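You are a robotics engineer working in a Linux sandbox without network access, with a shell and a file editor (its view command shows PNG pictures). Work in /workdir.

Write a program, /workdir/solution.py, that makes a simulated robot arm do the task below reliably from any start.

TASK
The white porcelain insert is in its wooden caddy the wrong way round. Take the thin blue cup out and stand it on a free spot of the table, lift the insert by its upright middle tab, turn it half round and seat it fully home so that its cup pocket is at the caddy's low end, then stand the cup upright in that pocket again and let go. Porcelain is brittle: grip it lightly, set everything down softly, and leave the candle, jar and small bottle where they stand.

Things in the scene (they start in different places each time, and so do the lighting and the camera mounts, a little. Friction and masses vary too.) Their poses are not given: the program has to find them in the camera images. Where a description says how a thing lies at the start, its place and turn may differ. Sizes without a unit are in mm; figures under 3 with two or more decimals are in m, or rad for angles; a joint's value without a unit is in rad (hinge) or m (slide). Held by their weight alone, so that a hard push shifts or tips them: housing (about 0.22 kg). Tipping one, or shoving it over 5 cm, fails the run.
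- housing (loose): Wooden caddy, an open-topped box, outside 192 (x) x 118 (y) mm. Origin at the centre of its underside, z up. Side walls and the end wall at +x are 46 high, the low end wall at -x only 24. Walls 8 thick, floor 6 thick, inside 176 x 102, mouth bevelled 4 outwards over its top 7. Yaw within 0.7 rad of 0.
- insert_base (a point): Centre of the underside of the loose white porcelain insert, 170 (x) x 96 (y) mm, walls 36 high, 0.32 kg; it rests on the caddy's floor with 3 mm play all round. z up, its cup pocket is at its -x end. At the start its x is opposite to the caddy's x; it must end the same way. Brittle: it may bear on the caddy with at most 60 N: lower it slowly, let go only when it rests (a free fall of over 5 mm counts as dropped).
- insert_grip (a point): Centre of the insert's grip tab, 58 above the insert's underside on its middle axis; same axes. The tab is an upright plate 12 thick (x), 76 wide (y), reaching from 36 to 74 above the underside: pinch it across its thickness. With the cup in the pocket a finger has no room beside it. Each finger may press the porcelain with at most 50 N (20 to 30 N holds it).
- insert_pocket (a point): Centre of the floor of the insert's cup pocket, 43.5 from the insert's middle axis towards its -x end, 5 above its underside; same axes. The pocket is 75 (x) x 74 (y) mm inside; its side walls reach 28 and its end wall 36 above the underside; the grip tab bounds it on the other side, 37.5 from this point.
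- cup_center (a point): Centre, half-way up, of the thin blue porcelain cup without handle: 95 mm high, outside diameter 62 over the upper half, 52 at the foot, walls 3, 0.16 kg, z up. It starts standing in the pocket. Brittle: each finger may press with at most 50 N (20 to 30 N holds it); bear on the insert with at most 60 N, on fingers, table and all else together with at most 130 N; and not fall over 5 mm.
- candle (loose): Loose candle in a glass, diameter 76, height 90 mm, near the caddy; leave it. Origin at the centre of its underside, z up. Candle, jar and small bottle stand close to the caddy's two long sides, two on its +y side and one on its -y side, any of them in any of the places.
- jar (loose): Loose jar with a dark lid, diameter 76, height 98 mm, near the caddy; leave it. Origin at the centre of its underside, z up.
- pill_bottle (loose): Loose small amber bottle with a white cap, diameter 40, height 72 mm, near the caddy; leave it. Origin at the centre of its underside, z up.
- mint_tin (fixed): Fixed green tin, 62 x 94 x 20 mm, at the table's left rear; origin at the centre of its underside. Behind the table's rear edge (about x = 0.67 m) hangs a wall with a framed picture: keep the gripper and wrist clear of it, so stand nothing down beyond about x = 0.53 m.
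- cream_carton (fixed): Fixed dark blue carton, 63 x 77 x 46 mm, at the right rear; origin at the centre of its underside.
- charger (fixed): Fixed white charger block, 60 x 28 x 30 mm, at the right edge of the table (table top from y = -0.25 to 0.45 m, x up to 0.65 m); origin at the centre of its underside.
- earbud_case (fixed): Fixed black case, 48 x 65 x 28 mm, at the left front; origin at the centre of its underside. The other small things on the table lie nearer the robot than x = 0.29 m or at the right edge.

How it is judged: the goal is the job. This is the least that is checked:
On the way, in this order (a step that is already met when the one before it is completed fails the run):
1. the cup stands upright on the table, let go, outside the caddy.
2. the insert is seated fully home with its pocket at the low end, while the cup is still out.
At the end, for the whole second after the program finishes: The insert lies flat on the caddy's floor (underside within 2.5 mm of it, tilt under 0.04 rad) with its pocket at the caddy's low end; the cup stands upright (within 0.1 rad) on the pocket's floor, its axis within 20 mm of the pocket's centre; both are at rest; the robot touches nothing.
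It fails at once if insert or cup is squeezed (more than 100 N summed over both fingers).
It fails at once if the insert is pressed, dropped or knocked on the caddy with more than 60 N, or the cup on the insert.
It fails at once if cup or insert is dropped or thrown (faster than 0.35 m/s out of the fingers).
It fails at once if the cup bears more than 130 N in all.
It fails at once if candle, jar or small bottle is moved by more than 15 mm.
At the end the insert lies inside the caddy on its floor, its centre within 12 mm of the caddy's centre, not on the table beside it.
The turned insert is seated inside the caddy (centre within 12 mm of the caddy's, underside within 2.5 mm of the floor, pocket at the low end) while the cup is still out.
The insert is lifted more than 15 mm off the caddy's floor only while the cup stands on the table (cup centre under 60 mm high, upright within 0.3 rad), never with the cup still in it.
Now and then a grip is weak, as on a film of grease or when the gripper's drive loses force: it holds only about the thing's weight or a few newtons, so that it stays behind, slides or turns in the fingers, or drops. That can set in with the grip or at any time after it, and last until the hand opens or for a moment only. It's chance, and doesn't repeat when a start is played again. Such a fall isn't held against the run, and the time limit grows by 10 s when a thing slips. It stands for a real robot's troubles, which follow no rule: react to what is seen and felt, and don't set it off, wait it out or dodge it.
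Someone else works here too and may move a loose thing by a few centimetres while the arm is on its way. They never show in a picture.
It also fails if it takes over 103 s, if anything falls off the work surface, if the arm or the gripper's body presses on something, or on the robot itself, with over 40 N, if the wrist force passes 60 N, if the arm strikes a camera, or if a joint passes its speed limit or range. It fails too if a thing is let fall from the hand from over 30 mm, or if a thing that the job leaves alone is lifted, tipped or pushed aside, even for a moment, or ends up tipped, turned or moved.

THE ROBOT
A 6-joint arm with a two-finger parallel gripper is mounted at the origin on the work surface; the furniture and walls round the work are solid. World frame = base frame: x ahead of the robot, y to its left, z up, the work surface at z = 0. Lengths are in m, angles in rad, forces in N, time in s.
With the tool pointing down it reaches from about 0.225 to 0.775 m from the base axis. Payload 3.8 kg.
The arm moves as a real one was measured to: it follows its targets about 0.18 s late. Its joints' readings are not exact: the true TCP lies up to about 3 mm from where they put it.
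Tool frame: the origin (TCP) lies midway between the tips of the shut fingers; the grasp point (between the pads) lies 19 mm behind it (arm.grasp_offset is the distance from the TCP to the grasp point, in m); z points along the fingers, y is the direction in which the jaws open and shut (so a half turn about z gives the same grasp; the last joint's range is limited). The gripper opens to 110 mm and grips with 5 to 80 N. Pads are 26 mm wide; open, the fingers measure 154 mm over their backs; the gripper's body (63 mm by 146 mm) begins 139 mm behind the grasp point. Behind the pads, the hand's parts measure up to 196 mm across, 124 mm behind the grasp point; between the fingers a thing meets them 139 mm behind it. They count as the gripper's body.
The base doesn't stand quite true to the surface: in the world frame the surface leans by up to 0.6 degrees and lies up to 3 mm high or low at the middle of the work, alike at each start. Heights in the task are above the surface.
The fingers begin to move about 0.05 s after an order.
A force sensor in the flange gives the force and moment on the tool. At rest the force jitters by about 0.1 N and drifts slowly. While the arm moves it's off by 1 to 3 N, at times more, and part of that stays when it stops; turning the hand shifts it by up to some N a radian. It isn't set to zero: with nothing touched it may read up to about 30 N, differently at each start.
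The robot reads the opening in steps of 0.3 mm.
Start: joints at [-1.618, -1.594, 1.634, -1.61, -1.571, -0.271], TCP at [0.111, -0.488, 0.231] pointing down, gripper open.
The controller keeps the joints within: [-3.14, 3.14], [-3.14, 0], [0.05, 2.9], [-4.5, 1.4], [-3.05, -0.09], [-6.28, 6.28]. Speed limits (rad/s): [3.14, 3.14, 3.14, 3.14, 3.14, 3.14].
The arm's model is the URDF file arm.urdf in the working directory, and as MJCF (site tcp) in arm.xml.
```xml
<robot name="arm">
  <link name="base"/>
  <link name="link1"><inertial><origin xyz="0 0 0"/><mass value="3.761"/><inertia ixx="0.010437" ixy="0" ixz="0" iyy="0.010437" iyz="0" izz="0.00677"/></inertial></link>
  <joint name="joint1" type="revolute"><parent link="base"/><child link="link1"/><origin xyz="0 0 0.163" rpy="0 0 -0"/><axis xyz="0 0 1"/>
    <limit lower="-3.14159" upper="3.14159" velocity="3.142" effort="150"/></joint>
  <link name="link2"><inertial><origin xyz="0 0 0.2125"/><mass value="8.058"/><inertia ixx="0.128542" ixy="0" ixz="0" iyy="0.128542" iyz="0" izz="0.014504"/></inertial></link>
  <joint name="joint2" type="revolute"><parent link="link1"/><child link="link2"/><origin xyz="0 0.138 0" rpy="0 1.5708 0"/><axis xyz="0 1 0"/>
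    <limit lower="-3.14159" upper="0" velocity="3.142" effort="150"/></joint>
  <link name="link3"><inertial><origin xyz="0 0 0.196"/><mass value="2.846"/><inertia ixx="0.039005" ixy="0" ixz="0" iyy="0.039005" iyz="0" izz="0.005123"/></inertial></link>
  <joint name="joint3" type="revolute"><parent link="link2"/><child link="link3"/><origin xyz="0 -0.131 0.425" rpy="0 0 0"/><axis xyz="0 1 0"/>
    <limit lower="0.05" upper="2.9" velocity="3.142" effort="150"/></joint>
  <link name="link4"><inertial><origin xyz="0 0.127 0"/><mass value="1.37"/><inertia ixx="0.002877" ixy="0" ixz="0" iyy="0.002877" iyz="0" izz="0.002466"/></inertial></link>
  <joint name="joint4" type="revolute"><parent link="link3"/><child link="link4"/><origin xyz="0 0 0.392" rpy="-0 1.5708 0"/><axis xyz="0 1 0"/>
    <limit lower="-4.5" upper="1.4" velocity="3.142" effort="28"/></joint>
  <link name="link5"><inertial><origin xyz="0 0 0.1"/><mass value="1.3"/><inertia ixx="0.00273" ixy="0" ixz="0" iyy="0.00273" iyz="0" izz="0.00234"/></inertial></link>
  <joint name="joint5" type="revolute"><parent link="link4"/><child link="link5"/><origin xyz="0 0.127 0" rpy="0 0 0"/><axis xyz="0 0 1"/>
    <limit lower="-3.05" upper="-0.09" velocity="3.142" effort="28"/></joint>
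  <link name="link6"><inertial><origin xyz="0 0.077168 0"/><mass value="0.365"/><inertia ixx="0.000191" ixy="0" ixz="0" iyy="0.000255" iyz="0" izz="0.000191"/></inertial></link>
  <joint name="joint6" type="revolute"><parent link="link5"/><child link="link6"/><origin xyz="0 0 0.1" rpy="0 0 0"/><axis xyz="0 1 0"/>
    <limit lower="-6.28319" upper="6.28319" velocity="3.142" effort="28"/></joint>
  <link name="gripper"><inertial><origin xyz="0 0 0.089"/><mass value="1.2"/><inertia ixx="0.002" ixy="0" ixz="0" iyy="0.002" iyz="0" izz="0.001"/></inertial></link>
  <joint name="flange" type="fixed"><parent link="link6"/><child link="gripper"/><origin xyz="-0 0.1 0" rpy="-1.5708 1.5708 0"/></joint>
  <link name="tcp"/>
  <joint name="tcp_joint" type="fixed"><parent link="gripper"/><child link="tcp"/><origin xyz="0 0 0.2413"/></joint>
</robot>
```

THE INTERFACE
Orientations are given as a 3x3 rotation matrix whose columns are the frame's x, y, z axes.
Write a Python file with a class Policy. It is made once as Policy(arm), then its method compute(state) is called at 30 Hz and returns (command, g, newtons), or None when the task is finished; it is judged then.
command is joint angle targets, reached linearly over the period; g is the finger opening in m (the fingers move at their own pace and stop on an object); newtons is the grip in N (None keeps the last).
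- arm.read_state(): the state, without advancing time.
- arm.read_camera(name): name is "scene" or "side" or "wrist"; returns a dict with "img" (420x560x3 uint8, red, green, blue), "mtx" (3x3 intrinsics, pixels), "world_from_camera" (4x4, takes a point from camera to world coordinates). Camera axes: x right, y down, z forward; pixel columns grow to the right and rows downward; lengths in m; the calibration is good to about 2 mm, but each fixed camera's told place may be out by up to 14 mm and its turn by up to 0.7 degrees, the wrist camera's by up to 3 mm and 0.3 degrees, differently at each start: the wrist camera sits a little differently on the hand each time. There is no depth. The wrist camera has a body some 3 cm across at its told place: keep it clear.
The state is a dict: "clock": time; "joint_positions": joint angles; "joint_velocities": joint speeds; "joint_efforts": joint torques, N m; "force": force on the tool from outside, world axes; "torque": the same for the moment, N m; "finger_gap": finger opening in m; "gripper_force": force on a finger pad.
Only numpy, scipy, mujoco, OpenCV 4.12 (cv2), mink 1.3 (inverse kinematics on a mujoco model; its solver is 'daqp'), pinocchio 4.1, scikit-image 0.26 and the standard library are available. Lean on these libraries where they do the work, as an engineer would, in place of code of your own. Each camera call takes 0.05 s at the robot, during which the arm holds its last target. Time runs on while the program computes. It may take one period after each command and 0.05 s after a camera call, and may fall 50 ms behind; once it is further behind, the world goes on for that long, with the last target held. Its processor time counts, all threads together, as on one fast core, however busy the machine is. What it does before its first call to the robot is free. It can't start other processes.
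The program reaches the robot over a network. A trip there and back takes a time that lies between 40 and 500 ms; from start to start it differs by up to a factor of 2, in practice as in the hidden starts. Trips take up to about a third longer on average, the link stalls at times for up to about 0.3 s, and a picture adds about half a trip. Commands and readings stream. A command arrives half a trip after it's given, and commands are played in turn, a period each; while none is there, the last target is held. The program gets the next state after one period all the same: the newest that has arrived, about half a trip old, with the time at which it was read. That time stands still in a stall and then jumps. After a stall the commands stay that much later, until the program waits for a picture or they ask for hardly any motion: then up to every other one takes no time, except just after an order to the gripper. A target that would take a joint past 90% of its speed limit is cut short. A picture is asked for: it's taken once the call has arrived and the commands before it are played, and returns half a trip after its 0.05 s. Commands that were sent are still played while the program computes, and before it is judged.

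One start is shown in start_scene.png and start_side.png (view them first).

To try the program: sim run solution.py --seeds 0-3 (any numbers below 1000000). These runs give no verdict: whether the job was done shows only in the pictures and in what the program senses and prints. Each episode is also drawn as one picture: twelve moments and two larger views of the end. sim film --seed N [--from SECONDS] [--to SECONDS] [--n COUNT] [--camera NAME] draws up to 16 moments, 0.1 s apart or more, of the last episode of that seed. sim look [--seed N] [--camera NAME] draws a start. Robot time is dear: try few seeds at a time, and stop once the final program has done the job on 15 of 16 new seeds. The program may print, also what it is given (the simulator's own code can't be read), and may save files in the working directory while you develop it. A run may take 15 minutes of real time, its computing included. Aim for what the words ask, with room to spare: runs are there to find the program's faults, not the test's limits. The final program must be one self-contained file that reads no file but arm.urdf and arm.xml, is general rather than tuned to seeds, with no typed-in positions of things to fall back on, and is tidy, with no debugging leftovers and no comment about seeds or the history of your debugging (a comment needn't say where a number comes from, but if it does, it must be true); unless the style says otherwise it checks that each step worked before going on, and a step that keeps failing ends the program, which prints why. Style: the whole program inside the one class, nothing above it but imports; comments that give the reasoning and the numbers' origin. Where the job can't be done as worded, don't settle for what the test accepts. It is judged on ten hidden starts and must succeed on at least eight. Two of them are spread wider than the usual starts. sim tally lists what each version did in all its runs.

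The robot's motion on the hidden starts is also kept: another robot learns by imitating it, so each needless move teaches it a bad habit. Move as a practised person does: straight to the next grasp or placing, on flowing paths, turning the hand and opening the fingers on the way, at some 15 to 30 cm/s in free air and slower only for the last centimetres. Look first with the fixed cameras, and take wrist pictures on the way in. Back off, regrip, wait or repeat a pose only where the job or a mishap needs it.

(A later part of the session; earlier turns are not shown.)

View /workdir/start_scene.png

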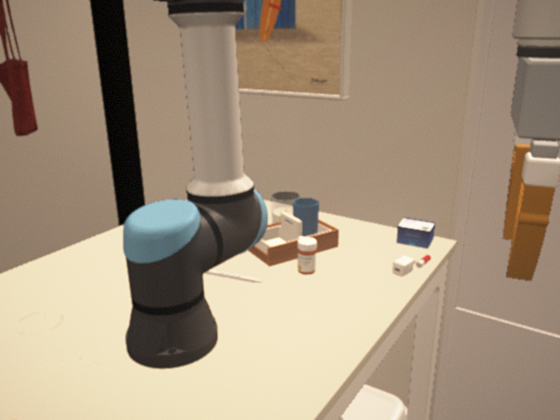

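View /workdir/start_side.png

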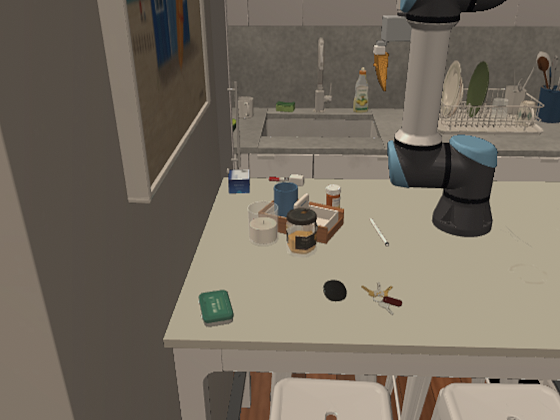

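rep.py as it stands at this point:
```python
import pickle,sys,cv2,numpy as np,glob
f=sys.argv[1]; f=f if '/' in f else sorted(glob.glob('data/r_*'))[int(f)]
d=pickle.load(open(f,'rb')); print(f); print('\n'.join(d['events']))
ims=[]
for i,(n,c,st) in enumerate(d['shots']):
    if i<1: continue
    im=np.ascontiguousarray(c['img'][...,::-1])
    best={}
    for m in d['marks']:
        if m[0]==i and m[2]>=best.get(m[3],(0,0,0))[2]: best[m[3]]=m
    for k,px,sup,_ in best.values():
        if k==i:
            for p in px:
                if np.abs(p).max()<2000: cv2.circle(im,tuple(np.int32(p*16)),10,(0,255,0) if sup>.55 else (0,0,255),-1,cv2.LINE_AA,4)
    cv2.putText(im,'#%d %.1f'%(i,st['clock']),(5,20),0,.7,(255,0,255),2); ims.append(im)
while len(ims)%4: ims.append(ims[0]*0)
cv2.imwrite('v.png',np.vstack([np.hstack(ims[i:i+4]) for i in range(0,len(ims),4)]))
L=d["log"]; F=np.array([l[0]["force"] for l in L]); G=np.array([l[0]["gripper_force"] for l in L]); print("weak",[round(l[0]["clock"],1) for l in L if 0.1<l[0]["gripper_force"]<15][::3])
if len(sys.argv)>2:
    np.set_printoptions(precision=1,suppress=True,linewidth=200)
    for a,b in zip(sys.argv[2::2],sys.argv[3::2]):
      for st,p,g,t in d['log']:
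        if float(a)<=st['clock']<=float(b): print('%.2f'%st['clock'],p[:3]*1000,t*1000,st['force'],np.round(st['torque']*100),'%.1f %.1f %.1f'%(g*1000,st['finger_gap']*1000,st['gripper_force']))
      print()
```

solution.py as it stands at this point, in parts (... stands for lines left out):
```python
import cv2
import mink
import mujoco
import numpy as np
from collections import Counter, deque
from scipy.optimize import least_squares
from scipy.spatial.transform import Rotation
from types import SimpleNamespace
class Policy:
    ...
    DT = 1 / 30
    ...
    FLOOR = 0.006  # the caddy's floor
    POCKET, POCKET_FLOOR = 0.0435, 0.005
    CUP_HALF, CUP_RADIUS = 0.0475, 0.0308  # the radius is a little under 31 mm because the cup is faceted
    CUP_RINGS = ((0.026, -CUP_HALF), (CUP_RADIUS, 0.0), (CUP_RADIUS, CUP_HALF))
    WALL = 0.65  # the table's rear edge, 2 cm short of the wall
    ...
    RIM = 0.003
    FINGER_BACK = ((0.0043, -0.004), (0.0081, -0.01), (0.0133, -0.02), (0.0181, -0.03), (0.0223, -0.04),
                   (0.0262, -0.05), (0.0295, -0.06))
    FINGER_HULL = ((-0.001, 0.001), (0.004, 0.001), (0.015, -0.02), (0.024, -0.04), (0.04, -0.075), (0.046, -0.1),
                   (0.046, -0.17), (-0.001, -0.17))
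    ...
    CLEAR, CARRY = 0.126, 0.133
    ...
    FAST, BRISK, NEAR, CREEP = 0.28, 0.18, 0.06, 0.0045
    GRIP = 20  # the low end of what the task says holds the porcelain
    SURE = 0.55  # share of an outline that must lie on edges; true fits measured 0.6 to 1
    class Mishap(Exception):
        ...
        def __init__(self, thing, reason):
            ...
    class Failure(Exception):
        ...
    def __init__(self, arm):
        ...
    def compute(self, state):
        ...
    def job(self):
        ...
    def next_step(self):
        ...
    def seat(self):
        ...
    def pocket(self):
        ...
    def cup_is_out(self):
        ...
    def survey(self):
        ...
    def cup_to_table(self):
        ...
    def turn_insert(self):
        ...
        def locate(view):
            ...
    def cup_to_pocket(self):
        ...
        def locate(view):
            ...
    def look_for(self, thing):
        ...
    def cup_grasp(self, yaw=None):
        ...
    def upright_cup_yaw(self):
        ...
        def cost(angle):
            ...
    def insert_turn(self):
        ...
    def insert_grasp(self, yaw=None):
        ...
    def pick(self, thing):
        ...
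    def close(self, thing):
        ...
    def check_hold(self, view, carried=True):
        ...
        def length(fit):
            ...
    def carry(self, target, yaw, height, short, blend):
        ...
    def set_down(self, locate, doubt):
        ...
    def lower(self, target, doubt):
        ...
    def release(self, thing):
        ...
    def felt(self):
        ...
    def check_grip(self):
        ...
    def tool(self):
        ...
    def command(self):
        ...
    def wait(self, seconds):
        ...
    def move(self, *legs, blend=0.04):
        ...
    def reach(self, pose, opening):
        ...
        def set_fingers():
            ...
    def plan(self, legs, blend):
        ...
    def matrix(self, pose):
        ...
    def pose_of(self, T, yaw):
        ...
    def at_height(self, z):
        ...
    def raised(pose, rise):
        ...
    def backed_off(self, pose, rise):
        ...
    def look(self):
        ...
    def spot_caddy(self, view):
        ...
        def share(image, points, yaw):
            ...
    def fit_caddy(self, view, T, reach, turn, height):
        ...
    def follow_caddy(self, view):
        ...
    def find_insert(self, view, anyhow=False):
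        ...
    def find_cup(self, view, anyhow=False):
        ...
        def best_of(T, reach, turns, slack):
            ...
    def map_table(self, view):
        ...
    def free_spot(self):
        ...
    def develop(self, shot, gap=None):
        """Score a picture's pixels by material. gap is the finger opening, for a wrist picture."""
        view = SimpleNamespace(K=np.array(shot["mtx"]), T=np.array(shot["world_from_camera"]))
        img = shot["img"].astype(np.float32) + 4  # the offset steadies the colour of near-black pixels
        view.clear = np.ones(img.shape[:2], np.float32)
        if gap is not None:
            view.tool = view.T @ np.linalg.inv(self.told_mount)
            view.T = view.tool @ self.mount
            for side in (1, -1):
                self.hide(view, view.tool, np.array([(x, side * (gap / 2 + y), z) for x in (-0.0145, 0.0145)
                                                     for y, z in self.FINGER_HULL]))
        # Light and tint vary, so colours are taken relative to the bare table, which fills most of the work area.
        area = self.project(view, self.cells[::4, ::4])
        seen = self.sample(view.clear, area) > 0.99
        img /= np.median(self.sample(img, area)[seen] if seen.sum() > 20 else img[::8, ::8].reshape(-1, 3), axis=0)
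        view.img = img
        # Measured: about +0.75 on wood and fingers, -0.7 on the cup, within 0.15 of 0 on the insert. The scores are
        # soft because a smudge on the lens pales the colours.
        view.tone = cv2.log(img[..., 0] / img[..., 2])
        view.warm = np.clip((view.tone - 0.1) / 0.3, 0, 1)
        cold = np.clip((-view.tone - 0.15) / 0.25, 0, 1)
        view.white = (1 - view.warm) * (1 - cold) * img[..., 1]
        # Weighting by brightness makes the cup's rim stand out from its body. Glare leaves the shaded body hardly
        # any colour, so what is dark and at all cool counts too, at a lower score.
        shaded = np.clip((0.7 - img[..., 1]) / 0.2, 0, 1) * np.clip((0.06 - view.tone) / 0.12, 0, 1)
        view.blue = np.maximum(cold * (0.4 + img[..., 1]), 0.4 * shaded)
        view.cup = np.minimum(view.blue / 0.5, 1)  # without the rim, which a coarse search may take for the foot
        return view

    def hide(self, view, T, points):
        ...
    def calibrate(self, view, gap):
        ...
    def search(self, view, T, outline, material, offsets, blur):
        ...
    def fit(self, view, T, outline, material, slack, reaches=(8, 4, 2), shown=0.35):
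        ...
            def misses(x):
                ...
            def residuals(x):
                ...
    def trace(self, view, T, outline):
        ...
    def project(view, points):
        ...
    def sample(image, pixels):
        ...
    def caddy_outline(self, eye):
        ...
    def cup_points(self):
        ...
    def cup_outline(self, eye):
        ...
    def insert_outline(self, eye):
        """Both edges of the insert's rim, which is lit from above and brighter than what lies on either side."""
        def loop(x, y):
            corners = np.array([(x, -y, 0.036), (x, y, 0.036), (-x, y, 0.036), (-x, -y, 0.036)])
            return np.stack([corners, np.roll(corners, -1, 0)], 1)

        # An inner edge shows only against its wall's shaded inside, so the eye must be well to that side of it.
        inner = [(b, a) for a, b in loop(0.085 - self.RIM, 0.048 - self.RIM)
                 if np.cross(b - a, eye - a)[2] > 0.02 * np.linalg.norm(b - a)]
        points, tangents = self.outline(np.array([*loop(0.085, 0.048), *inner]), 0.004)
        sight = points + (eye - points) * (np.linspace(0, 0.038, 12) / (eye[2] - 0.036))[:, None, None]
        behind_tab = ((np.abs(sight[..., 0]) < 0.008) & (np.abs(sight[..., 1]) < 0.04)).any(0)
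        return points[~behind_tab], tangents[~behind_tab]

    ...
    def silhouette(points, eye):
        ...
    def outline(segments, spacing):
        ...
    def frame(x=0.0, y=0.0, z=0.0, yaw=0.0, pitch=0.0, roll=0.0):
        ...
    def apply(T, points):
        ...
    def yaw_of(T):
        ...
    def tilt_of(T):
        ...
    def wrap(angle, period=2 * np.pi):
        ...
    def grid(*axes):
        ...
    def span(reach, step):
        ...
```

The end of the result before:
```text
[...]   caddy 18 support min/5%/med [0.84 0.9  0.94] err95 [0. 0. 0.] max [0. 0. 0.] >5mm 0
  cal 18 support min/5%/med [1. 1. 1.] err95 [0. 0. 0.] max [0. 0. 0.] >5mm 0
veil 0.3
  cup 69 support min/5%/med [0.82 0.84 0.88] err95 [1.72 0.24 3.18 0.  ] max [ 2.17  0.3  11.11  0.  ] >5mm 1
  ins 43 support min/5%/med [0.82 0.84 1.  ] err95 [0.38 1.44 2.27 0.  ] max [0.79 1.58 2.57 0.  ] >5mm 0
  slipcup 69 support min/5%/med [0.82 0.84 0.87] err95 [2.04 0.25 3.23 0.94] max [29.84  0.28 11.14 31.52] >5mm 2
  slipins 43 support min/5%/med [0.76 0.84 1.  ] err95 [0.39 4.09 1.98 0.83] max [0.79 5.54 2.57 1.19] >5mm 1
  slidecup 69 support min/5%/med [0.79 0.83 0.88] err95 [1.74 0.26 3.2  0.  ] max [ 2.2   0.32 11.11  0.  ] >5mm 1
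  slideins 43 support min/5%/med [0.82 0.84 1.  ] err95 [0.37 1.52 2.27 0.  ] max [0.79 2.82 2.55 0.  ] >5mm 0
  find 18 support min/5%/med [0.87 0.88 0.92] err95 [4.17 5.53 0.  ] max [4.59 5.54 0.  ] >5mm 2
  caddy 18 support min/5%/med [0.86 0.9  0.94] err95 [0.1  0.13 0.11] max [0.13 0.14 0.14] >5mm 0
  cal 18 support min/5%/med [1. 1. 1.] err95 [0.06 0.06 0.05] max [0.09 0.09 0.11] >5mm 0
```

```bash
cd /workdir; python - <<'E'
import pickle,glob,cv2,numpy as np
r=pickle.load(open(glob.glob('data/p_*')[0],'rb'))
a,b=r[7][1],r[8][1]
cv2.imwrite('v3.png',np.hstack([cv2.resize(a['img'][0:260,80:260,::-1],None,fx=4,fy=4),cv2.resize(b['img'][0:260,160:380,::-1],None,fx=4,fy=4)]))
def hit(c,u,v,x):
    T=c['world_from_camera']; d=T[:3,:3]@np.linalg.solve(c['mtx'],[u,v,1]); return (T[:3,3]+d*(x-T[0,3])/d[0]).round(3)
for x in (.67,.65): print(x,hit(a,121,205,x),hit(a,144,205,x),hit(a,207,113,x),hit(b,182,88,x),hit(b,337,93,x))
E
python mkdev.py; sim run dev.py --seeds 16-21 | grep -v drawn; for i in 0 1 2 3 4 5; do python rep.py $i | grep -E "data|side|spot|touch|hold|final|weak"; done
```

View /workdir/v3.png

```text
0.67 [0.67  0.579 0.314] [0.67  0.482 0.268] [ 0.67  -0.094  0.263] [0.67  0.552 0.326] [0.67  0.021 0.328]
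0.65 [0.65  0.629 0.338] [0.65  0.539 0.295] [0.65  0.006 0.291] [0.65  0.533 0.329] [0.65  0.011 0.331]
seed 16: ran (27.96 s, 0.68 s of it while the program computed)
  peaks (forces smoothed over 0.04 s; joint_speed as a share of its limit): {'wrist_N': 12.4, 'joint_speed': 0.63}
  printed:
    20.7 s: weak grip on the cup, gripping again
    data/r_1799215959512.pkl
seed 17: ran (26.7 s, 0.68 s of it while the program computed)
  peaks (forces smoothed over 0.04 s; joint_speed as a share of its limit): {'wrist_N': 13.14, 'joint_speed': 0.63}
  printed:
    data/r_1799215958526.pkl
seed 18: ran (28.83 s, 0.68 s of it while the program computed)
  peaks (forces smoothed over 0.04 s; joint_speed as a share of its limit): {'wrist_N': 17.58, 'joint_speed': 0.63}
  printed:
    data/r_1799215962507.pkl
seed 19: ran (30.53 s, 0.67 s of it while the program computed)
  peaks (forces smoothed over 0.04 s; joint_speed as a share of its limit): {'wrist_N': 15.84, 'joint_speed': 0.63}
  printed:
    6.3 s: weak grip on the cup, gripping again
    data/r_1799215970910.pkl
seed 20: ran (27.5 s, 0.65 s of it while the program computed)
  peaks (forces smoothed over 0.04 s; joint_speed as a share of its limit): {'wrist_N': 22.99, 'joint_speed': 0.63}
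  printed:
    data/r_1799215986752.pkl
seed 21: ran (26.42 s, 0.66 s of it while the program computed)
  peaks (forces smoothed over 0.04 s; joint_speed as a share of its limit): {'wrist_N': 14.36, 'joint_speed': 0.63}
  printed:
    data/r_1799215987392.pkl
6 run
data/r_1799215958526.pkl
0.00 #1 side [470.   90.    0.  -11.5   0.    0. ]
5.80 #4 hold [-1.  -0.2  0.   0.   0.   0. ] 0.88 1.65
5.80 #4 spot [350. -15.] 80.00
8.05 #5 hold [-0.1 -0.1  0.1  0.   0.   0. ] 0.88 1.65
9.29 #5 touch 1.00 1.71
12.62 #7 hold [ 0.  -0.1  0.  -0.   0.   0. ] 1.00 -0.15
15.75 #8 hold [ 0.3 -0.1 -4.3 -0.   0.   0. ] 0.99 -0.15
17.29 #8 touch 1.00 -0.27
20.52 #10 hold [-0.6 -0.2 -0.3  0.   0.   0. ] 0.88 1.65
22.39 #11 hold [1.6 0.1 0.3 0.  0.  0. ] 0.90 1.65
24.08 #11 touch 1.00 0.65
25.27 #12 final cup in caddy [-42.7   0.3  58.9  10.3   0.    0. ]
25.27 #12 final insert in caddy [-0.  -0.   5.7  0.   0.   0. ]
weak [9.5]
data/r_1799215959512.pkl
0.00 #1 side [550.   60.    0.  -11.5   0.    0. ]
5.89 #4 hold [-0.6  0.   0.   0.   0.   0. ] 0.83 1.13
5.89 #4 spot [360. 120.] 79.92
8.12 #5 hold [-0.1 -0.2  0.6  0.   0.   0. ] 0.87 1.13
9.42 #5 touch 1.00 1.37
12.78 #7 hold [-0.  -0.1  0.   0.   0.   0. ] 1.00 -0.29
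15.81 #8 hold [ 0.3 -0.  -4.3  0.   0.   0. ] 0.99 -0.29
17.29 #8 touch 1.00 -0.15
20.57 #10 hold [-0.5 -0.1 -0.2  0.   0.   0. ] 0.84 1.13
21.02 #11 hold [ 1.2  0.1 -2.3  0.   0.   0. ] 0.91 1.13
22.05 #12 hold [ 1.2  0.1 -0.4  0.   0.  -0. ] 0.82 1.13
23.88 #13 hold [-0.2 -0.2  0.5  0.   0.  -0. ] 0.96 1.13
25.43 #13 touch 1.00 1.21
26.55 #14 final cup in caddy [-42.4  -0.1  59.6  11.8   0.    0. ]
26.55 #14 final insert in caddy [-0.   0.   5.9  0.   0.   0. ]
weak [9.6, 20.7, 20.8, 21.2]
data/r_1799215962507.pkl
0.00 #1 side [450.  150.    0.  -34.4   0.    0. ]
6.41 #4 hold [-0.6 -0.1  0.   0.   0.   0. ] 0.87 1.16
6.41 #4 spot [425. -95.] 82.95
8.64 #5 hold [-0.1 -0.1 -0.   0.   0.   0. ] 0.88 1.16
10.00 #5 touch 1.00 1.50
13.82 #7 hold [-0.1  0.3  0.   0.   0.   0. ] 1.00 -0.38
16.93 #8 hold [ 0.2 -0.2 -0.8  0.   0.   0. ] 1.00 -0.38
18.60 #8 touch 1.00 -0.64
22.19 #10 hold [-1.1 -0.1 -0.   0.   0.   0. ] 0.87 1.16
24.53 #11 hold [-0.2  0.   0.2  0.   0.   0. ] 0.89 1.16
26.15 #11 touch 1.00 1.17
27.38 #12 final cup in caddy [-42.1   0.2  59.   33.    0.    0. ]
27.38 #12 final insert in caddy [ 0.   0.   5.4 -0.   0.   0. ]
weak []
data/r_1799215970910.pkl
0.00 #1 side [510.   30.    0.  -34.4   0.    0. ]
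6.07 #4 hold [-0.1  0.   0.   0.   0.   0. ] 0.84 1.79
6.07 #4 spot [345. 130.] 79.91
6.67 #5 hold [ 1.  -0.1  0.6  0.   0.   0. ] 0.89 1.79
7.79 #5 touch 1.00 0.37
8.82 #6 hold [0.5 0.1 0.4 0.  0.  0. ] 0.86 1.79
11.10 #7 hold [-0.3 -0.6  1.2  0.   0.   0. ] 0.93 1.79
12.39 #7 touch 1.00 1.61
15.96 #9 hold [-0.2 -0.   0.   0.   0.   0. ] 1.00 -0.02
19.06 #10 hold [ 0.2 -0.3 -0.7  0.   0.   0. ] 0.99 -0.02
20.69 #10 touch 1.00 -0.31
24.25 #12 hold [ 0.9 -0.  -1.4  0.   0.   0. ] 0.93 1.79
26.23 #13 hold [-0.  0.  0.  0.  0.  0.] 0.94 1.79
27.88 #13 touch 1.00 0.84
29.09 #14 final cup in caddy [-42.2  -0.2  59.   34.9   0.    0. ]
29.09 #14 final insert in caddy [-0.   0.   5.7  0.   0.   0. ]
weak [6.2, 8.0]
data/r_1799215986752.pkl
0.00 #1 side [470.  -10.    0.    5.7   0.    0. ]
5.72 #4 hold [-0.9 -0.3  0.   0.   0.   0. ] 0.86 1.48
5.72 #4 spot [ 360. -145.] 80.00
7.88 #5 hold [0. 0. 0. 0. 0. 0.] 0.87 1.48
9.18 #5 touch 1.00 1.50
12.70 #7 hold [0.2 2.  0.  0.  0.  0. ] 0.97 -0.60
15.77 #8 hold [-0.3 -4.7 -0.5  0.   0.   0. ] 0.99 -0.60
17.27 #8 touch 1.00 0.07
20.61 #10 hold [-0.3  0.  -0.7  0.   0.   0. ] 0.87 1.48
22.52 #11 hold [-0.1 -0.   0.1  0.   0.   0. ] 0.87 1.48
24.52 #11 touch 1.00 0.01
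26.07 #12 final cup in caddy [-42.1  -0.3  58.6  -2.1   0.    0. ]
26.07 #12 final insert in caddy [-0.   0.   6.1 -0.   0.   0. ]
weak [24.9]
data/r_1799215987392.pkl
0.00 #1 side [480.   30.    0.  -40.1   0.    0. ]
5.53 #4 hold [-0.8 -0.1  0.   0.   0.   0. ] 0.87 1.26
5.53 #4 spot [335. 115.] 79.91
7.81 #5 hold [-0.1 -0.1  0.2  0.   0.   0. ] 0.88 1.26
9.31 #5 touch 1.00 0.46
12.62 #7 hold [-0.1 -0.1  0.   0.   0.   0. ] 1.00 -0.58
15.63 #8 hold [ 0.4  0.  -0.7  0.   0.   0. ] 0.99 -0.58
17.18 #8 touch 1.00 -0.26
20.48 #10 hold [-0.5 -0.1 -0.1  0.   0.   0. ] 0.87 1.26
22.31 #11 hold [-0.2 -0.1  0.2  0.   0.   0. ] 0.88 1.26
23.89 #11 touch 1.00 1.00
25.00 #12 final cup in caddy [-42.3   0.3  59.2  32.6   0.    0. ]
25.00 #12 final insert in caddy [-0.  -0.   5.7  0.   0.   0. ]
weak [9.5]
```

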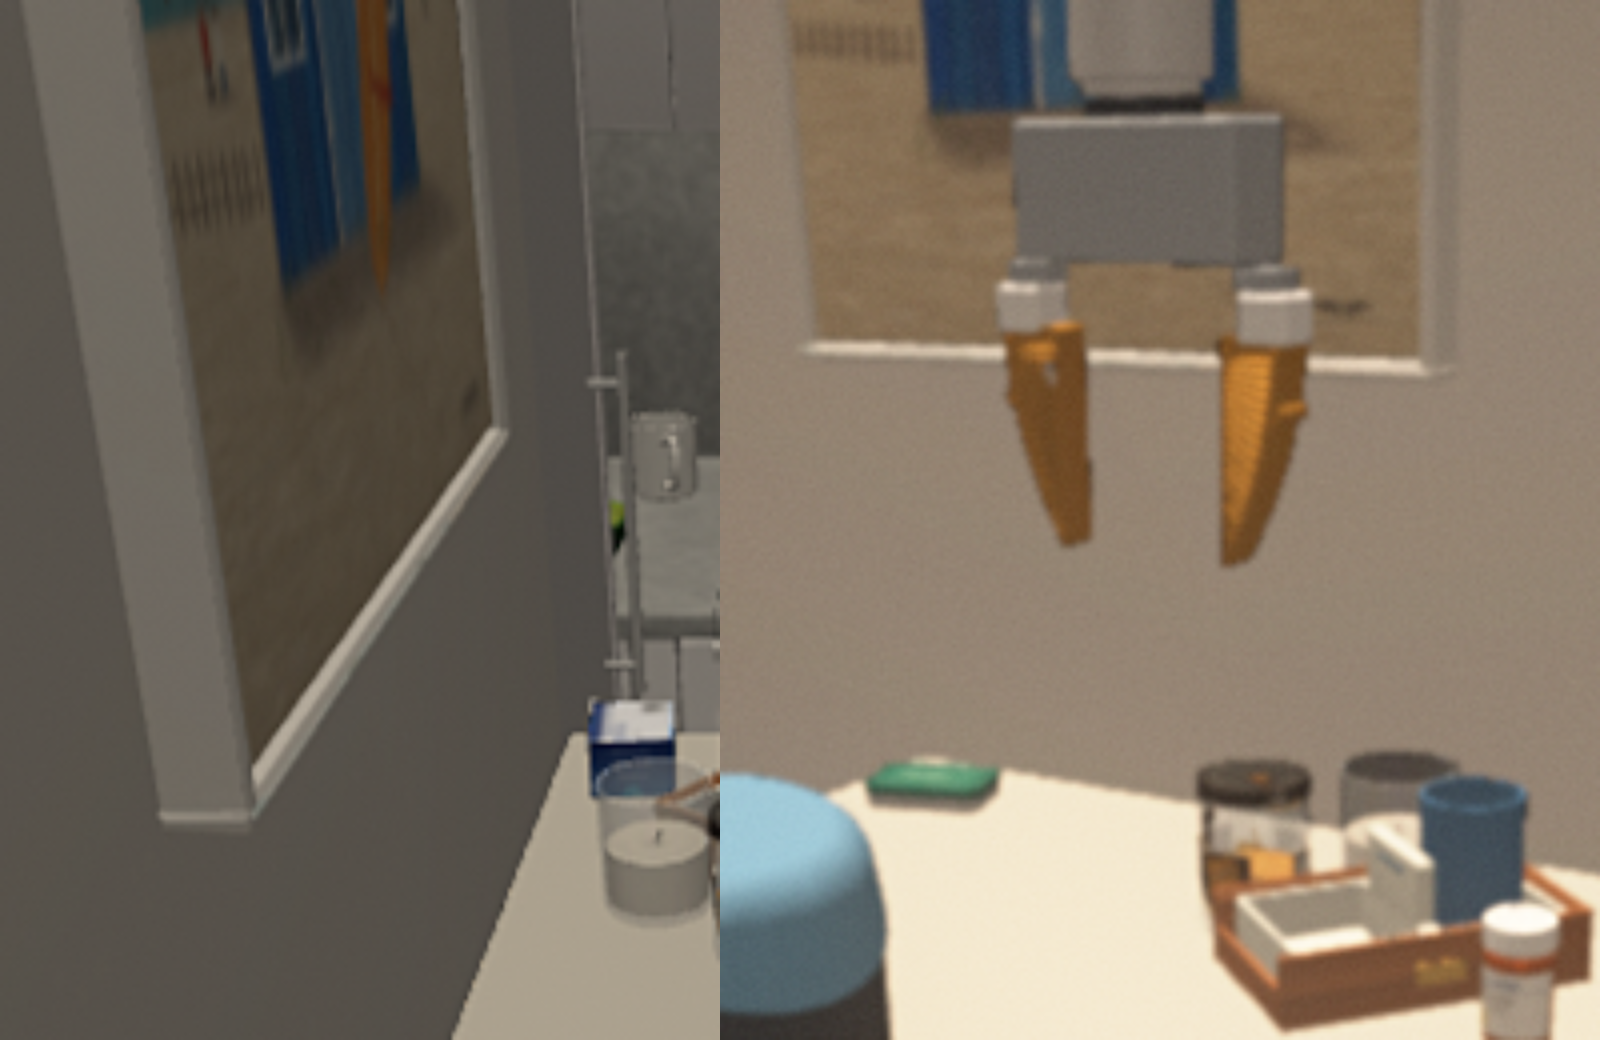

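```bash
cd /workdir; python - <<'E'
import pickle,glob,cv2,numpy as np
rows=[]
for f in ('data/r_1799215986752.pkl','data/r_1799215958526.pkl'):
    d=pickle.load(open(f,'rb')); o=[]
    for i in (7,8):
        im=cv2.resize(d['shots'][i][1]['img'][...,::-1],None,fx=3,fy=3,interpolation=cv2.INTER_CUBIC)
        ms=[m for m in d['marks'] if m[0]==i and 'ins' in m[3]]; print(f,i,[round(m[2],3) for m in ms])
        for m,c in ((ms[0],(0,0,255)),(max(ms,key=lambda m:m[2]),(0,255,0))):
            for p in m[1]: cv2.circle(im,tuple(np.int32((p+.5)*3)),2,c,-1)
        o.append(im[390:850,450:1450])
    rows.append(np.hstack(o))
cv2.imwrite('v3.png',np.vstack(rows))
E
python rep.py data/r_1799215986752.pkl 16.2 17.5 | grep -v '#[0-5] '; python rep.py data/r_1799215958526.pkl 12.6 15.5 | tail -n 88 | cut -c1-8,26-200 | awk 'NR%2'
```

View /workdir/v3.png

```text
data/r_1799215986752.pkl 7 [np.float64(0.967)]
data/r_1799215986752.pkl 8 [np.float64(0.902), np.float64(0.902), np.float64(0.902), np.float64(0.991), np.float64(0.902)]
data/r_1799215958526.pkl 7 [np.float64(1.0)]
data/r_1799215958526.pkl 8 [np.float64(0.991), np.float64(0.991), np.float64(0.991), np.float64(0.991), np.float64(0.991)]
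data/r_1799215986752.pkl
11.33 #6 caddy [455.8   6.2   0.6   2.2   0.    0. ] 0.98
11.33 #6 insert [ 455.2    4.6    6.6 -176.5    0.     0. ] 0.92
12.70 #7 hold [0.2 2.  0.  0.  0.  0. ] 0.97 -0.60
15.77 #8 hold [-0.3 -4.7 -0.5  0.   0.   0. ] 0.99 -0.60
15.77 #8 caddy [455.9   5.8   0.6   2.1   0.    0. ] 0.97
17.27 #8 touch 1.00 0.07
19.29 #9 cup [ 361.3 -145.1   49.6    0.     0.     0. ] 0.96
20.61 #10 hold [-0.3  0.  -0.7  0.   0.   0. ] 0.87 1.48
22.52 #11 hold [-0.1 -0.   0.1  0.   0.   0. ] 0.87 1.48
22.52 #11 caddy [456.1   6.3   0.6   2.1   0.    0. ] 1.00
24.52 #11 touch 1.00 0.01
26.07 #12 caddy [456.1   6.4   0.6   2.1   0.    0. ] 1.00
26.07 #12 cup [414.    4.5  59.2   0.    0.    0. ] 0.88
26.07 #12 final cup in caddy [-42.1  -0.3  58.6  -2.1   0.    0. ]
26.07 #12 final insert in caddy [-0.   0.   6.1 -0.   0.   0. ]
weak [24.9]
16.20 [456.    8.5  78.1] [455.7   5.4 110. ] [  6.9 -16.4  -1.4] [-22.  -6.  31.] 0.0 11.1 20.0
16.23 [456.    8.5  74.1] [455.8   6.  107.9] [  6.7 -16.4  -2. ] [-19.  -8.  31.] 0.0 11.1 20.0
16.26 [456.    8.5  70.1] [455.9   6.4 105.9] [  6.9 -16.9  -1. ] [-15.  -7.  31.] 0.0 11.1 20.0
16.30 [456.    8.5  66.1] [455.9   7.  102. ] [  6.6 -16.7  -1.2] [-14.  -7.  31.] 0.0 11.1 20.0
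16.32 [456.    8.5  62.1] [455.9   7.4  99.5] [  6.  -17.2  -1.3] [-15.  -6.  31.] 0.0 11.1 20.0
16.36 [456.    8.5  58.7] [455.9   7.7  95.9] [  6.4 -17.2  -1.3] [-15.  -6.  31.] 0.0 11.1 20.0
16.39 [456.    8.5  56.1] [456.    7.9  92.3] [  6.9 -17.3  -1.4] [-16.  -6.  32.] 0.0 11.1 20.0
16.43 [456.    8.5  54. ] [455.9   8.1  87.5] [  7.3 -16.7  -1.2] [-17.  -6.  31.] 0.0 11.1 20.0
16.46 [456.    8.5  52.4] [455.9   8.2  84.6] [  6.1 -16.8  -2.2] [-17.  -6.  30.] 0.0 11.1 20.0
16.50 [456.    8.5  51.1] [456.    8.3  79.7] [  6.8 -17.2  -2.1] [-17.  -6.  31.] 0.0 11.1 20.0
16.52 [456.    8.5  49.7] [456.    8.3  77.8] [  6.7 -17.3  -1.5] [-19.  -7.  31.] 0.0 11.1 20.0
16.57 [456.    8.5  48.4] [455.9   8.4  71.9] [  7.5 -17.3  -2.1] [-18.  -7.  31.] 0.0 11.1 20.0
16.60 [456.    8.5  47.1] [455.9   8.4  68.2] [  7.  -17.4  -2.3] [-18.  -8.  30.] 0.0 11.1 20.0
16.62 [456.    8.5  46.2] [455.9   8.5  65.6] [  7.7 -16.7  -2.7] [-19.  -7.  31.] 0.0 11.1 20.0
16.67 [456.    8.5  45.7] [455.8   8.5  61.7] [  7.6 -16.6  -2.9] [-19.  -7.  31.] 0.0 11.1 20.0
16.70 [456.    8.5  45.4] [455.7   8.5  59. ] [  6.7 -16.9  -2.9] [-18.  -6.  31.] 0.0 11.1 20.0
16.73 [456.    8.5  45.2] [455.7   8.5  56.6] [  6.5 -16.2  -2.3] [-18.  -7.  31.] 0.0 11.1 20.0
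16.76 [456.    8.5  45.1] [455.7   8.5  55.1] [  6.5 -16.6  -2.3] [-18.  -7.  30.] 0.0 11.1 20.0
16.80 [456.    8.5  44.9] [455.7   8.5  52.8] [  6.8 -16.7  -1.8] [-19.  -7.  31.] 0.0 11.1 20.0
16.83 [456.    8.5  44.8] [455.7   8.6  51.1] [  6.5 -16.9  -2.7] [-19.  -7.  31.] 0.0 11.1 20.0
16.87 [456.    8.5  44.6] [455.7   8.6  49.8] [  6.7 -17.3  -2.5] [-18.  -6.  32.] 0.0 11.1 20.0
16.90 [456.    8.5  44.5] [455.8   8.5  48.6] [  6.9 -17.2  -2.3] [-19.  -9.  30.] 0.0 11.1 20.0
16.93 [456.    8.5  44.3] [455.7   8.6  47.8] [  6.7 -17.4  -2.1] [-18.  -6.  31.] 0.0 11.1 20.0
16.97 [456.    8.5  44.2] [455.7   8.6  46.9] [  7.  -17.2  -2.3] [-18.  -6.  31.] 0.0 11.1 20.0
16.98 [456.    8.5  44. ] [455.7   8.6  46.5] [  6.9 -17.3  -2.2] [-18.  -7.  31.] 0.0 11.1 20.0
17.02 [456.    8.5  43.9] [455.7   8.6  45.9] [  6.6 -16.8  -2. ] [-18.  -7.  31.] 0.0 11.1 20.0
17.07 [456.    8.5  43.7] [455.7   8.6  45.4] [  6.7 -17.1  -1.7] [-18.  -6.  31.] 0.0 11.1 20.0
17.10 [456.    8.5  43.6] [455.7   8.5  45.1] [  7.1 -16.5  -2.2] [-18.  -7.  30.] 0.0 11.1 20.0
17.12 [456.    8.5  43.4] [455.7   8.5  44.9] [  6.5 -17.1  -2.1] [-18.  -7.  31.] 0.0 11.1 20.0
17.16 [456.    8.5  43.3] [455.7   8.6  44.7] [  6.8 -16.6  -1.3] [-18.  -7.  30.] 0.0 11.1 20.0
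17.19 [456.    8.5  43.1] [455.8   8.5  44.5] [  6.6 -16.8  -0.2] [-13.  -0.  30.] 0.0 11.1 20.0
17.23 [456.    8.5  43. ] [455.8   8.5  44.4] [  6.6 -16.7   1.1] [-10.   3.  30.] 0.0 11.1 20.0
17.27 [456.    8.5  44.2] [455.9   8.5  44.2] [  6.6 -16.2   1.5] [-8.  5. 30.] 40.0 11.1 20.0
17.30 [456.    8.5  44.2] [455.9   8.5  44.1] [  6.1 -15.8   2.4] [-6.  7. 30.] 40.0 11.1 20.0
17.33 [456.    8.5  44.2] [456.    8.5  44. ] [  6.3 -16.4   3. ] [-2.  8. 30.] 40.0 11.1 20.0
17.35 [456.    8.5  44.2] [456.    8.5  43.9] [  6.6 -16.2   3.4] [-2. 10. 30.] 40.0 11.1 20.0
17.39 [456.    8.5  44.2] [456.    8.5  43.8] [  6.1 -15.6   4.4] [ 1. 13. 30.] 40.0 11.1 20.0
17.43 [456.    8.5  44.2] [456.1   8.5  43.7] [  4.7 -16.    7.9] [ 0. 51. 30.] 40.0 11.1 20.0
17.46 [456.    8.5  44.2] [456.1   8.5  43.7] [  6.8 -16.9   1. ] [-17.  -4.  30.] 40.0 14.2 0.0
17.50 [456.    8.5  44.7] [456.    8.5  43.7] [  6.5 -17.    1.1] [-17.  -4.  30.] 40.0 25.3 0.0

25.27 #1 caddy [-0.  -0.   5.7  0.   0.   0. ]
12.65 [4 [472.  109.6  42.7] [5.2 0.7 2.2] [-1. 73. 15.] 0.0 11.1 20.0
12.72 [4 [472.  109.6  42.7] [5.1 0.9 2.1] [-1. 74. 14.] 0.0 11.1 20.0
12.79 [4 [472.  109.6  42.7] [5.3 0.6 1.6] [-2. 60. 14.] 0.0 11.1 20.0
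12.86 [4 [471.8 109.6  42.9] [ 7.1  1.  -5.8] [-1. 30. 14.] 0.0 11.1 20.0
12.92 [4 [471.5 109.6  44.2] [ 6.5  0.9 -5.4] [-1. 32. 14.] 0.0 11.1 20.0
12.98 [4 [471.5 109.6  48. ] [ 6.5  1.2 -6. ] [-1. 32. 13.] 0.0 11.1 20.0
13.06 [4 [471.5 109.6  55.9] [ 7.3  0.6 -6.3] [-0. 34. 14.] 0.0 11.1 20.0
13.12 [4 [471.6 109.6  64.8] [ 6.7  0.7 -6. ] [ 1. 32. 13.] 0.0 11.1 20.0
13.18 [4 [471.9 109.6  78.2] [ 6.6  1.1 -5.7] [-0. 32. 14.] 0.0 11.1 20.0
13.25 [4 [472.2 109.5  93.9] [ 6.4  0.1 -4.9] [ 0. 30. 13.] 0.0 11.1 20.0
13.32 [4 [472.5 109.5 110.4] [ 6.4  0.  -4.6] [ 1. 31. 12.] 0.0 11.1 20.0
13.38 [4 [472.7 109.5 125.9] [ 5.9  1.  -5.6] [ 0. 31. 14.] 0.0 11.1 20.0
13.45 [4 [472.6 109.5 139.3] [ 6.8  0.9 -3.6] [-0. 32. 14.] 0.0 11.1 20.0
13.51 [4 [472.5 109.5 149.2] [ 7.2  0.8 -3.8] [ 0. 34. 16.] 0.0 11.1 20.0
13.59 [4 [472.4 109.5 159.7] [ 6.4  0.3 -3.6] [ 1. 34. 16.] 0.0 11.1 20.0
13.65 [4 [472.3 109.6 164.1] [ 6.6  0.9 -3.6] [ 0. 34. 18.] 0.0 11.1 20.0
13.72 [4 [472.1 109.6 167.1] [ 7.3  0.9 -4.4] [ 3. 35. 20.] 0.0 11.1 20.0
13.79 [4 [472.  109.6 168.3] [ 6.8  0.5 -5. ] [ 4. 35. 21.] 0.0 11.1 20.0
13.86 [4 [471.9 109.6 169. ] [ 7.5 -0.1 -6. ] [ 5. 34. 24.] 0.0 11.1 20.0
13.92 [4 [471.9 109.6 169.3] [ 7.9  0.4 -5.7] [ 7. 35. 25.] 0.0 11.1 20.0
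13.99 [4 [471.9 109.6 169.4] [ 8.8  0.1 -6.1] [ 8. 34. 28.] 0.0 11.1 20.0
14.06 [4 [471.9 109.5 169.5] [ 8.3 -0.7 -5.9] [11. 36. 30.] 0.0 11.1 20.0
14.12 [4 [471.9 109.5 169.6] [ 9.2 -1.7 -4.3] [10. 35. 32.] 0.0 11.1 20.0
14.18 [4 [471.9 109.5 169.5] [ 8.4 -1.1 -5.4] [14. 38. 34.] 0.0 11.1 20.0
14.25 [4 [471.9 109.5 169.6] [ 9.2 -1.3 -5.4] [16. 34. 36.] 0.0 11.1 20.0
14.32 [4 [472.  109.6 169.6] [ 8.9 -2.2 -5.9] [18. 32. 36.] 0.0 11.1 20.0
14.38 [4 [472.  109.5 169.6] [ 9.2 -2.7 -4.9] [16. 32. 37.] 0.0 11.1 20.0
14.46 [4 [472.  109.5 169.7] [ 9.8 -2.5 -5.7] [19. 30. 36.] 0.0 11.1 20.0
14.52 [4 [472.  109.5 169.6] [ 9.7 -4.3 -5.9] [20. 29. 35.] 0.0 11.1 20.0
14.58 [4 [472.  109.5 169.7] [ 8.6 -3.9 -5.6] [22. 26. 35.] 0.0 11.1 20.0
14.65 [4 [472.1 109.5 169.7] [ 8.8 -4.4 -4.5] [21. 25. 32.] 0.0 11.1 20.0
14.71 [4 [472.1 109.5 169.7] [ 7.2 -4.4 -4.4] [22. 23. 31.] 0.0 11.1 20.0
14.79 [4 [472.1 109.5 169.7] [ 7.1 -5.2 -6.1] [23. 20. 28.] 0.0 11.1 20.0
14.79 [4 [472.1 109.5 169.7] [ 7.1 -5.2 -6.1] [23. 20. 28.] 0.0 11.1 20.0
14.79 [4 [472.1 109.5 169.7] [ 7.1 -5.2 -6.1] [23. 20. 28.] 0.0 11.1 20.0
14.99 [4 [472.2 109.5 169.7] [ 6.3 -6.5 -5.3] [21. 17. 19.] 0.0 11.1 20.0
15.06 [4 [472.2 109.5 169.7] [ 7.3 -5.8 -4.9] [21. 15. 21.] 0.0 11.1 20.0
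15.12 [4 [472.2 109.5 169.7] [ 7.1 -5.7 -5. ] [20. 16. 20.] 0.0 11.1 20.0
15.18 [4 [472.2 109.5 169.7] [ 5.7 -5.8 -5.1] [20. 14. 17.] 0.0 11.1 20.0
15.25 [4 [472.3 109.5 169.2] [ 6.  -5.2 -4.2] [19. 14. 15.] 0.0 11.1 20.0
15.32 [4 [472.4 109.5 166.3] [ 5.5 -5.8 -4.1] [19. 13. 12.] 0.0 11.1 20.0
15.39 [4 [472.5 109.5 161. ] [ 5.3 -6.  -4. ] [20. 15. 11.] 0.0 11.1 20.0
15.46 [4 [472.1 109.5 117.7] [ 6.  -5.6 -2.7] [19. 12. 11.] 0.0 11.1 20.0
```

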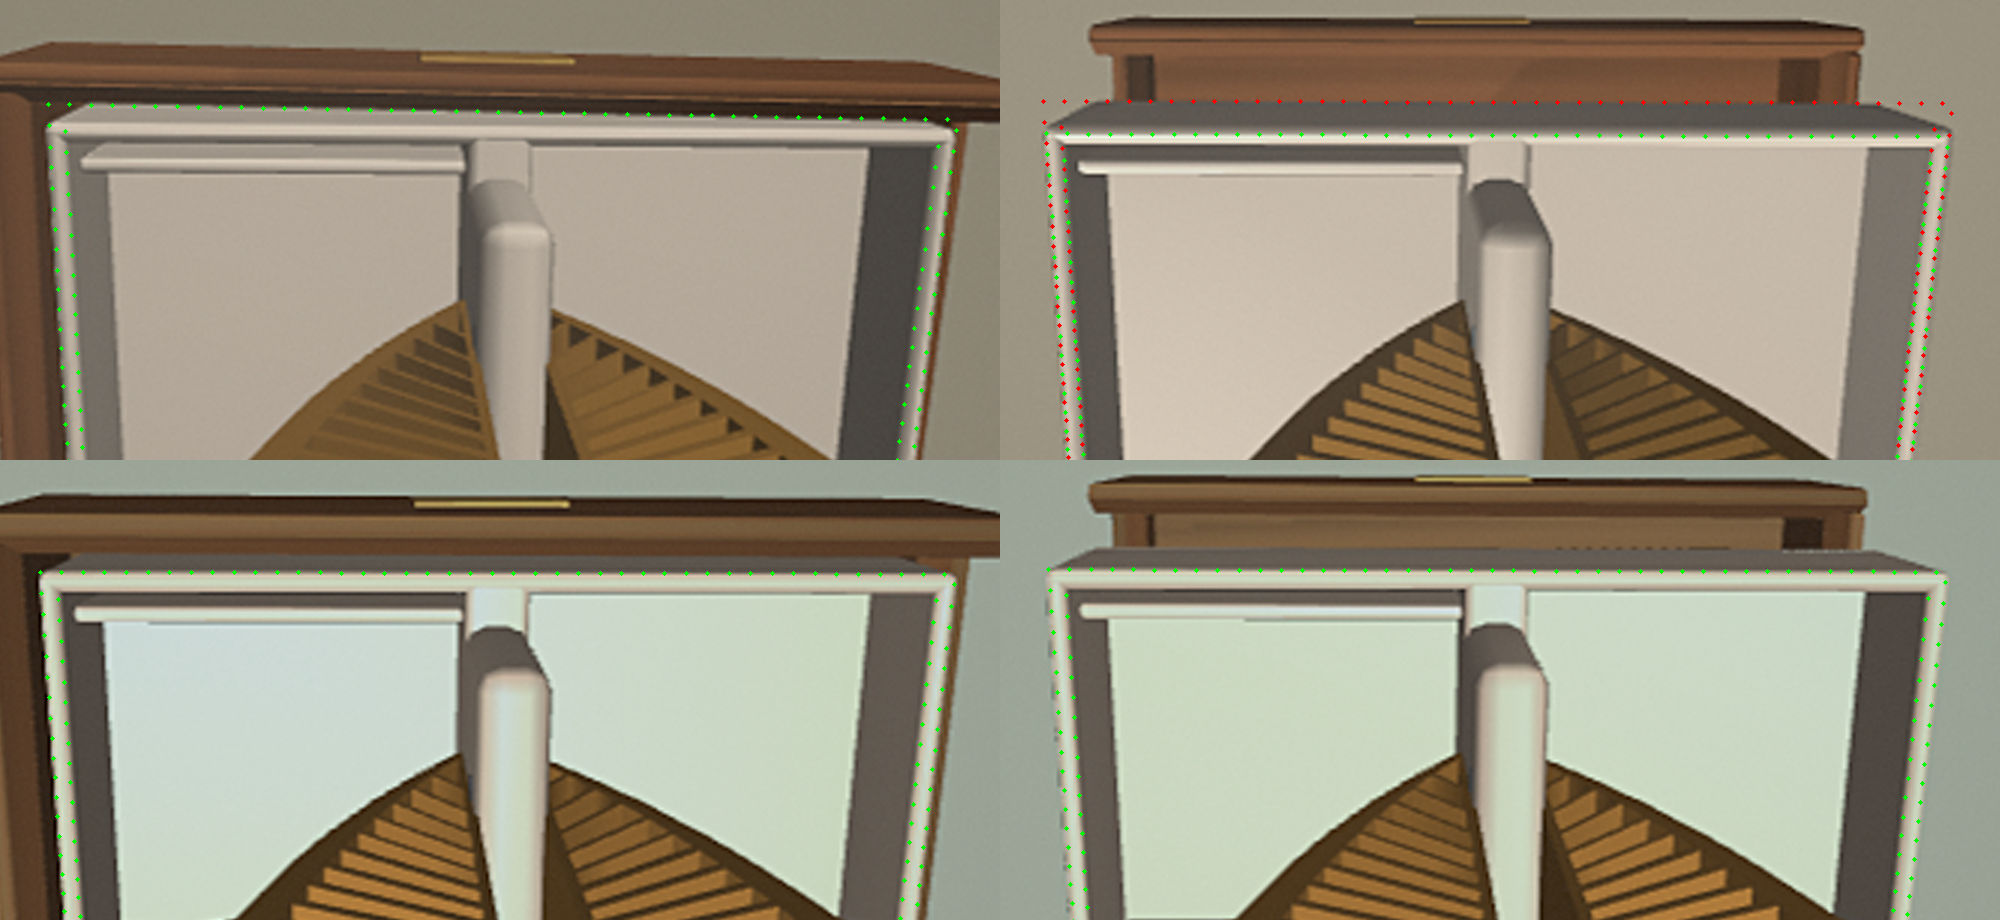

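```bash
cd /workdir; mv data/r_* old/; cp solution.py prev.py; python - <<'E'
s=open('solution.py').read()
def rep(a,b):
    global s
    assert s.count(a)==1,a
    s=s.replace(a,b)
a=s.index('        """Both edges of the insert'); b=s.index("        sight = points")
s=s[:a]+'''        """Both edges of the insert's rim, which is brighter than what lies on either side, and the foot of a wall
        whose outside shows, which in light from that side is the clearer edge and must not be taken for the rim."""
        def loop(x, y, z):
            corners = np.array([(x, -y, z), (x, y, z), (-x, y, z), (-x, -y, z)])
            return np.stack([corners, np.roll(corners, -1, 0)], 1)

        inner = loop(0.085 - self.RIM, 0.048 - self.RIM, 0.036)[:, ::-1]
        feet = [(a, b) for a, b in loop(0.085, 0.048, 0) if np.cross(b - a, eye - a)[2] < -0.012 * np.linalg.norm(b - a)]
        points, tangents = self.outline(np.array([*loop(0.085, 0.048, 0.036), *inner, *feet]), 0.004)
'''+s[b:]
rep("view.white = (1 - view.warm) * (1 - cold) * img[..., 1]","view.white = 1.5 * (1 - view.warm) * (1 - cold) * img[..., 1]")
open('solution.py','w').write(s)
E
cat > replay2.py <<'E'
import pickle,glob,sys,importlib,cv2,numpy as np
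from types import SimpleNamespace as NS
np.set_printoptions(precision=2,suppress=True,linewidth=200)
P=importlib.import_module(sys.argv[1]).Policy; k=float(sys.argv[2])
def veil(sh):
    im=sh['img'].astype(np.float32); b=cv2.resize(cv2.GaussianBlur(cv2.resize(im,(70,52)),(0,0),9),(560,420))
    return dict(sh,img=np.uint8((1-k)*im+k*b))
R=[]
for f in sorted(glob.glob('old/r_*')):
    d=pickle.load(open(f,'rb')); S=d['shots']; p=P(NS(grasp_offset=.0189)); p.state=S[0][2]; p.told_mount=p.mount=np.linalg.inv(p.tool())@S[0][1]['world_from_camera']
    x,y,_=p.spot_caddy(p.develop(S[1][1])); V=lambda i:p.develop(veil(S[i][1]),S[i][2]['finger_gap'])
    v=V(2); p.calibrate(v,S[2][2]['finger_gap']); p.caddy,_=p.fit_caddy(v,p.frame(x,y),.09,.84,.004); p.insert.T=p.seat()@p.frame(yaw=np.pi)
    I=[i for i,s in enumerate(S) if s[2]['gripper_force']>15 and s[2]['finger_gap']<.02]
    if len(I)<2 or I[1]!=I[0]+1: continue
    sups=[]; fit=p.fit
    def f2(*a,**kw): r=fit(*a,**kw); sups.append(r[1]); return r
    p.fit=f2; t=p.insert
    p.find_insert(V(I[0]-1)); s1=sups[1]; T1=t.T; v=V(I[0]); p.held=t
    rel=np.linalg.inv(v.tool)@T1; t.in_hand=np.linalg.inv(p.matrix((0,0,.037,-np.pi/2,0,0)))@p.frame(y=(np.linalg.inv(np.linalg.inv(p.matrix((0,0,.037,-np.pi/2,0,0))))@rel)[1,3])
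    sups.clear(); p.check_hold(v,carried=False); s2=sups[0]; d1=np.linalg.inv(T1)@t.T; H=t.in_hand
    sups.clear(); p.check_hold(V(I[1])); d2=np.linalg.inv(H)@t.in_hand
    R.append((s1,s2,max(sups),d1[1,3]*1000,np.degrees(p.yaw_of(d1)),d2[1,3]*1000,d2[2,3]*1000,np.degrees(p.tilt_of(d2))))
    if abs(R[-1][3])>1 or abs(R[-1][5])>1 or min(R[-1][:3])<.75: print(f,np.array(R[-1]))
R=np.array(R); print(sys.argv[1:],len(R),'min',R.min(0),'\n med',np.median(R,0),'\n max',R.max(0))
E
python replay2.py prev 0 >o1 & python replay2.py solution 0 > o2 & python replay2.py solution .3 > o3; wait; cat o1 o2 o3
```

```text
old/r_1799215613416.pkl [ 0.98  1.    0.99 -1.45  0.    0.03 -0.22  0.  ]
old/r_1799215986752.pkl [ 0.92  0.97  0.99  2.05 -0.   -4.67 -0.54  0.  ]
['prev', '0'] 23 min [ 0.92  0.97  0.89 -1.45 -0.04 -4.67 -4.34  0.  ] 
 med [ 1.    1.    0.99 -0.07 -0.   -0.12 -0.68  0.  ] 
 max [ 1.    1.    1.    2.05  0.01  0.76 -0.22  0.  ]
old/r_179921472006.pkl [ 0.98  0.98  0.93 -1.13 -0.11  1.22 -1.64  0.  ]
old/r_179921472527.pkl [ 0.99  0.99  0.97 -1.51 -0.05  1.49 -1.21  2.2 ]
old/r_179921481981.pkl [ 0.99  0.99  0.98 -1.08 -0.13  1.03 -0.76  0.  ]
old/r_179921485493.pkl [ 0.96  0.99  0.98 -1.1  -0.29  1.48 -0.92  1.97]
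old/r_1799215178981.pkl [ 0.82  0.97  0.99 -2.18 -0.06  1.94 -1.05  2.87]
old/r_1799215217889.pkl [ 0.91  0.99  0.99  1.15 -0.29 -0.01 -0.67  0.  ]
old/r_1799215510600.pkl [ 0.96  0.99  0.98 -1.57 -0.11  1.3  -1.05  0.  ]
old/r_1799215613416.pkl [ 0.85  0.99  0.95 -1.58 -0.64  0.64 -0.26  0.  ]
old/r_1799215671209.pkl [ 0.83  0.83  0.95 -1.41 -0.13  1.41 -0.75  0.  ]
old/r_1799215958526.pkl [ 0.98  0.99  0.98 -1.07 -0.16  1.1  -4.53  0.  ]
old/r_1799215959512.pkl [ 0.94  0.83  0.98 -1.21 -0.19  1.24 -4.66  0.  ]
old/r_1799215986752.pkl [ 0.89  0.84  0.88 -2.06  0.16  1.52 -1.65  4.14]
['solution', '0'] 23 min [ 0.77  0.83  0.88 -2.18 -0.64 -0.31 -4.66  0.  ] 
 med [ 0.97  0.99  0.98 -1.   -0.11  0.91 -0.85  0.  ] 
 max [ 0.99  0.99  0.99  1.15  0.16  1.94 -0.26  4.14]
old/r_179921472006.pkl [ 0.97  0.97  0.91 -1.1  -0.1   1.22 -1.62  0.  ]
old/r_179921472527.pkl [ 0.99  0.99  0.94 -1.52 -0.05  1.49 -1.21  2.22]
old/r_179921481981.pkl [ 0.97  0.99  0.98 -1.08 -0.13  1.03 -0.76  0.  ]
old/r_179921485493.pkl [ 0.95  0.97  0.98 -1.09 -0.28  1.48 -0.94  2.01]
old/r_1799215143509.pkl [ 0.93  0.99  0.93 -1.   -0.1   0.92 -0.63  0.  ]
old/r_1799215178981.pkl [ 0.84  0.97  0.97 -2.2  -0.09  1.93 -1.07  2.89]
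old/r_1799215217889.pkl [ 0.91  0.95  0.98  1.14 -0.3  -0.   -0.69  0.  ]
old/r_1799215510600.pkl [ 0.65  0.99  0.98 -1.79  0.06  1.33 -1.05  0.  ]
old/r_1799215613416.pkl [ 0.83  0.99  0.93 -1.57 -0.64  0.7  -0.28  0.  ]
old/r_1799215958526.pkl [ 0.98  0.99  0.98 -1.06 -0.15  1.14 -4.53  0.  ]
old/r_1799215959512.pkl [ 0.93  0.89  0.97  1.05 -0.17 -1.18 -3.94  0.  ]
old/r_1799215962507.pkl [ 0.96  0.99  0.98 -0.64 -0.2   1.   -1.    0.  ]
old/r_1799215970910.pkl [ 0.98  0.99  0.97 -1.   -0.11  0.52 -0.86  0.  ]
old/r_1799215986752.pkl [ 0.88  0.85  0.87 -2.04  0.16  1.51 -1.65  4.13]
['solution', '.3'] 23 min [ 0.65  0.85  0.87 -2.2  -0.64 -1.18 -4.53  0.  ] 
 med [ 0.96  0.99  0.97 -0.98 -0.11  0.73 -0.86  0.  ] 
 max [ 0.99  0.99  0.99  1.14  0.16  1.93 -0.02  4.13]
```

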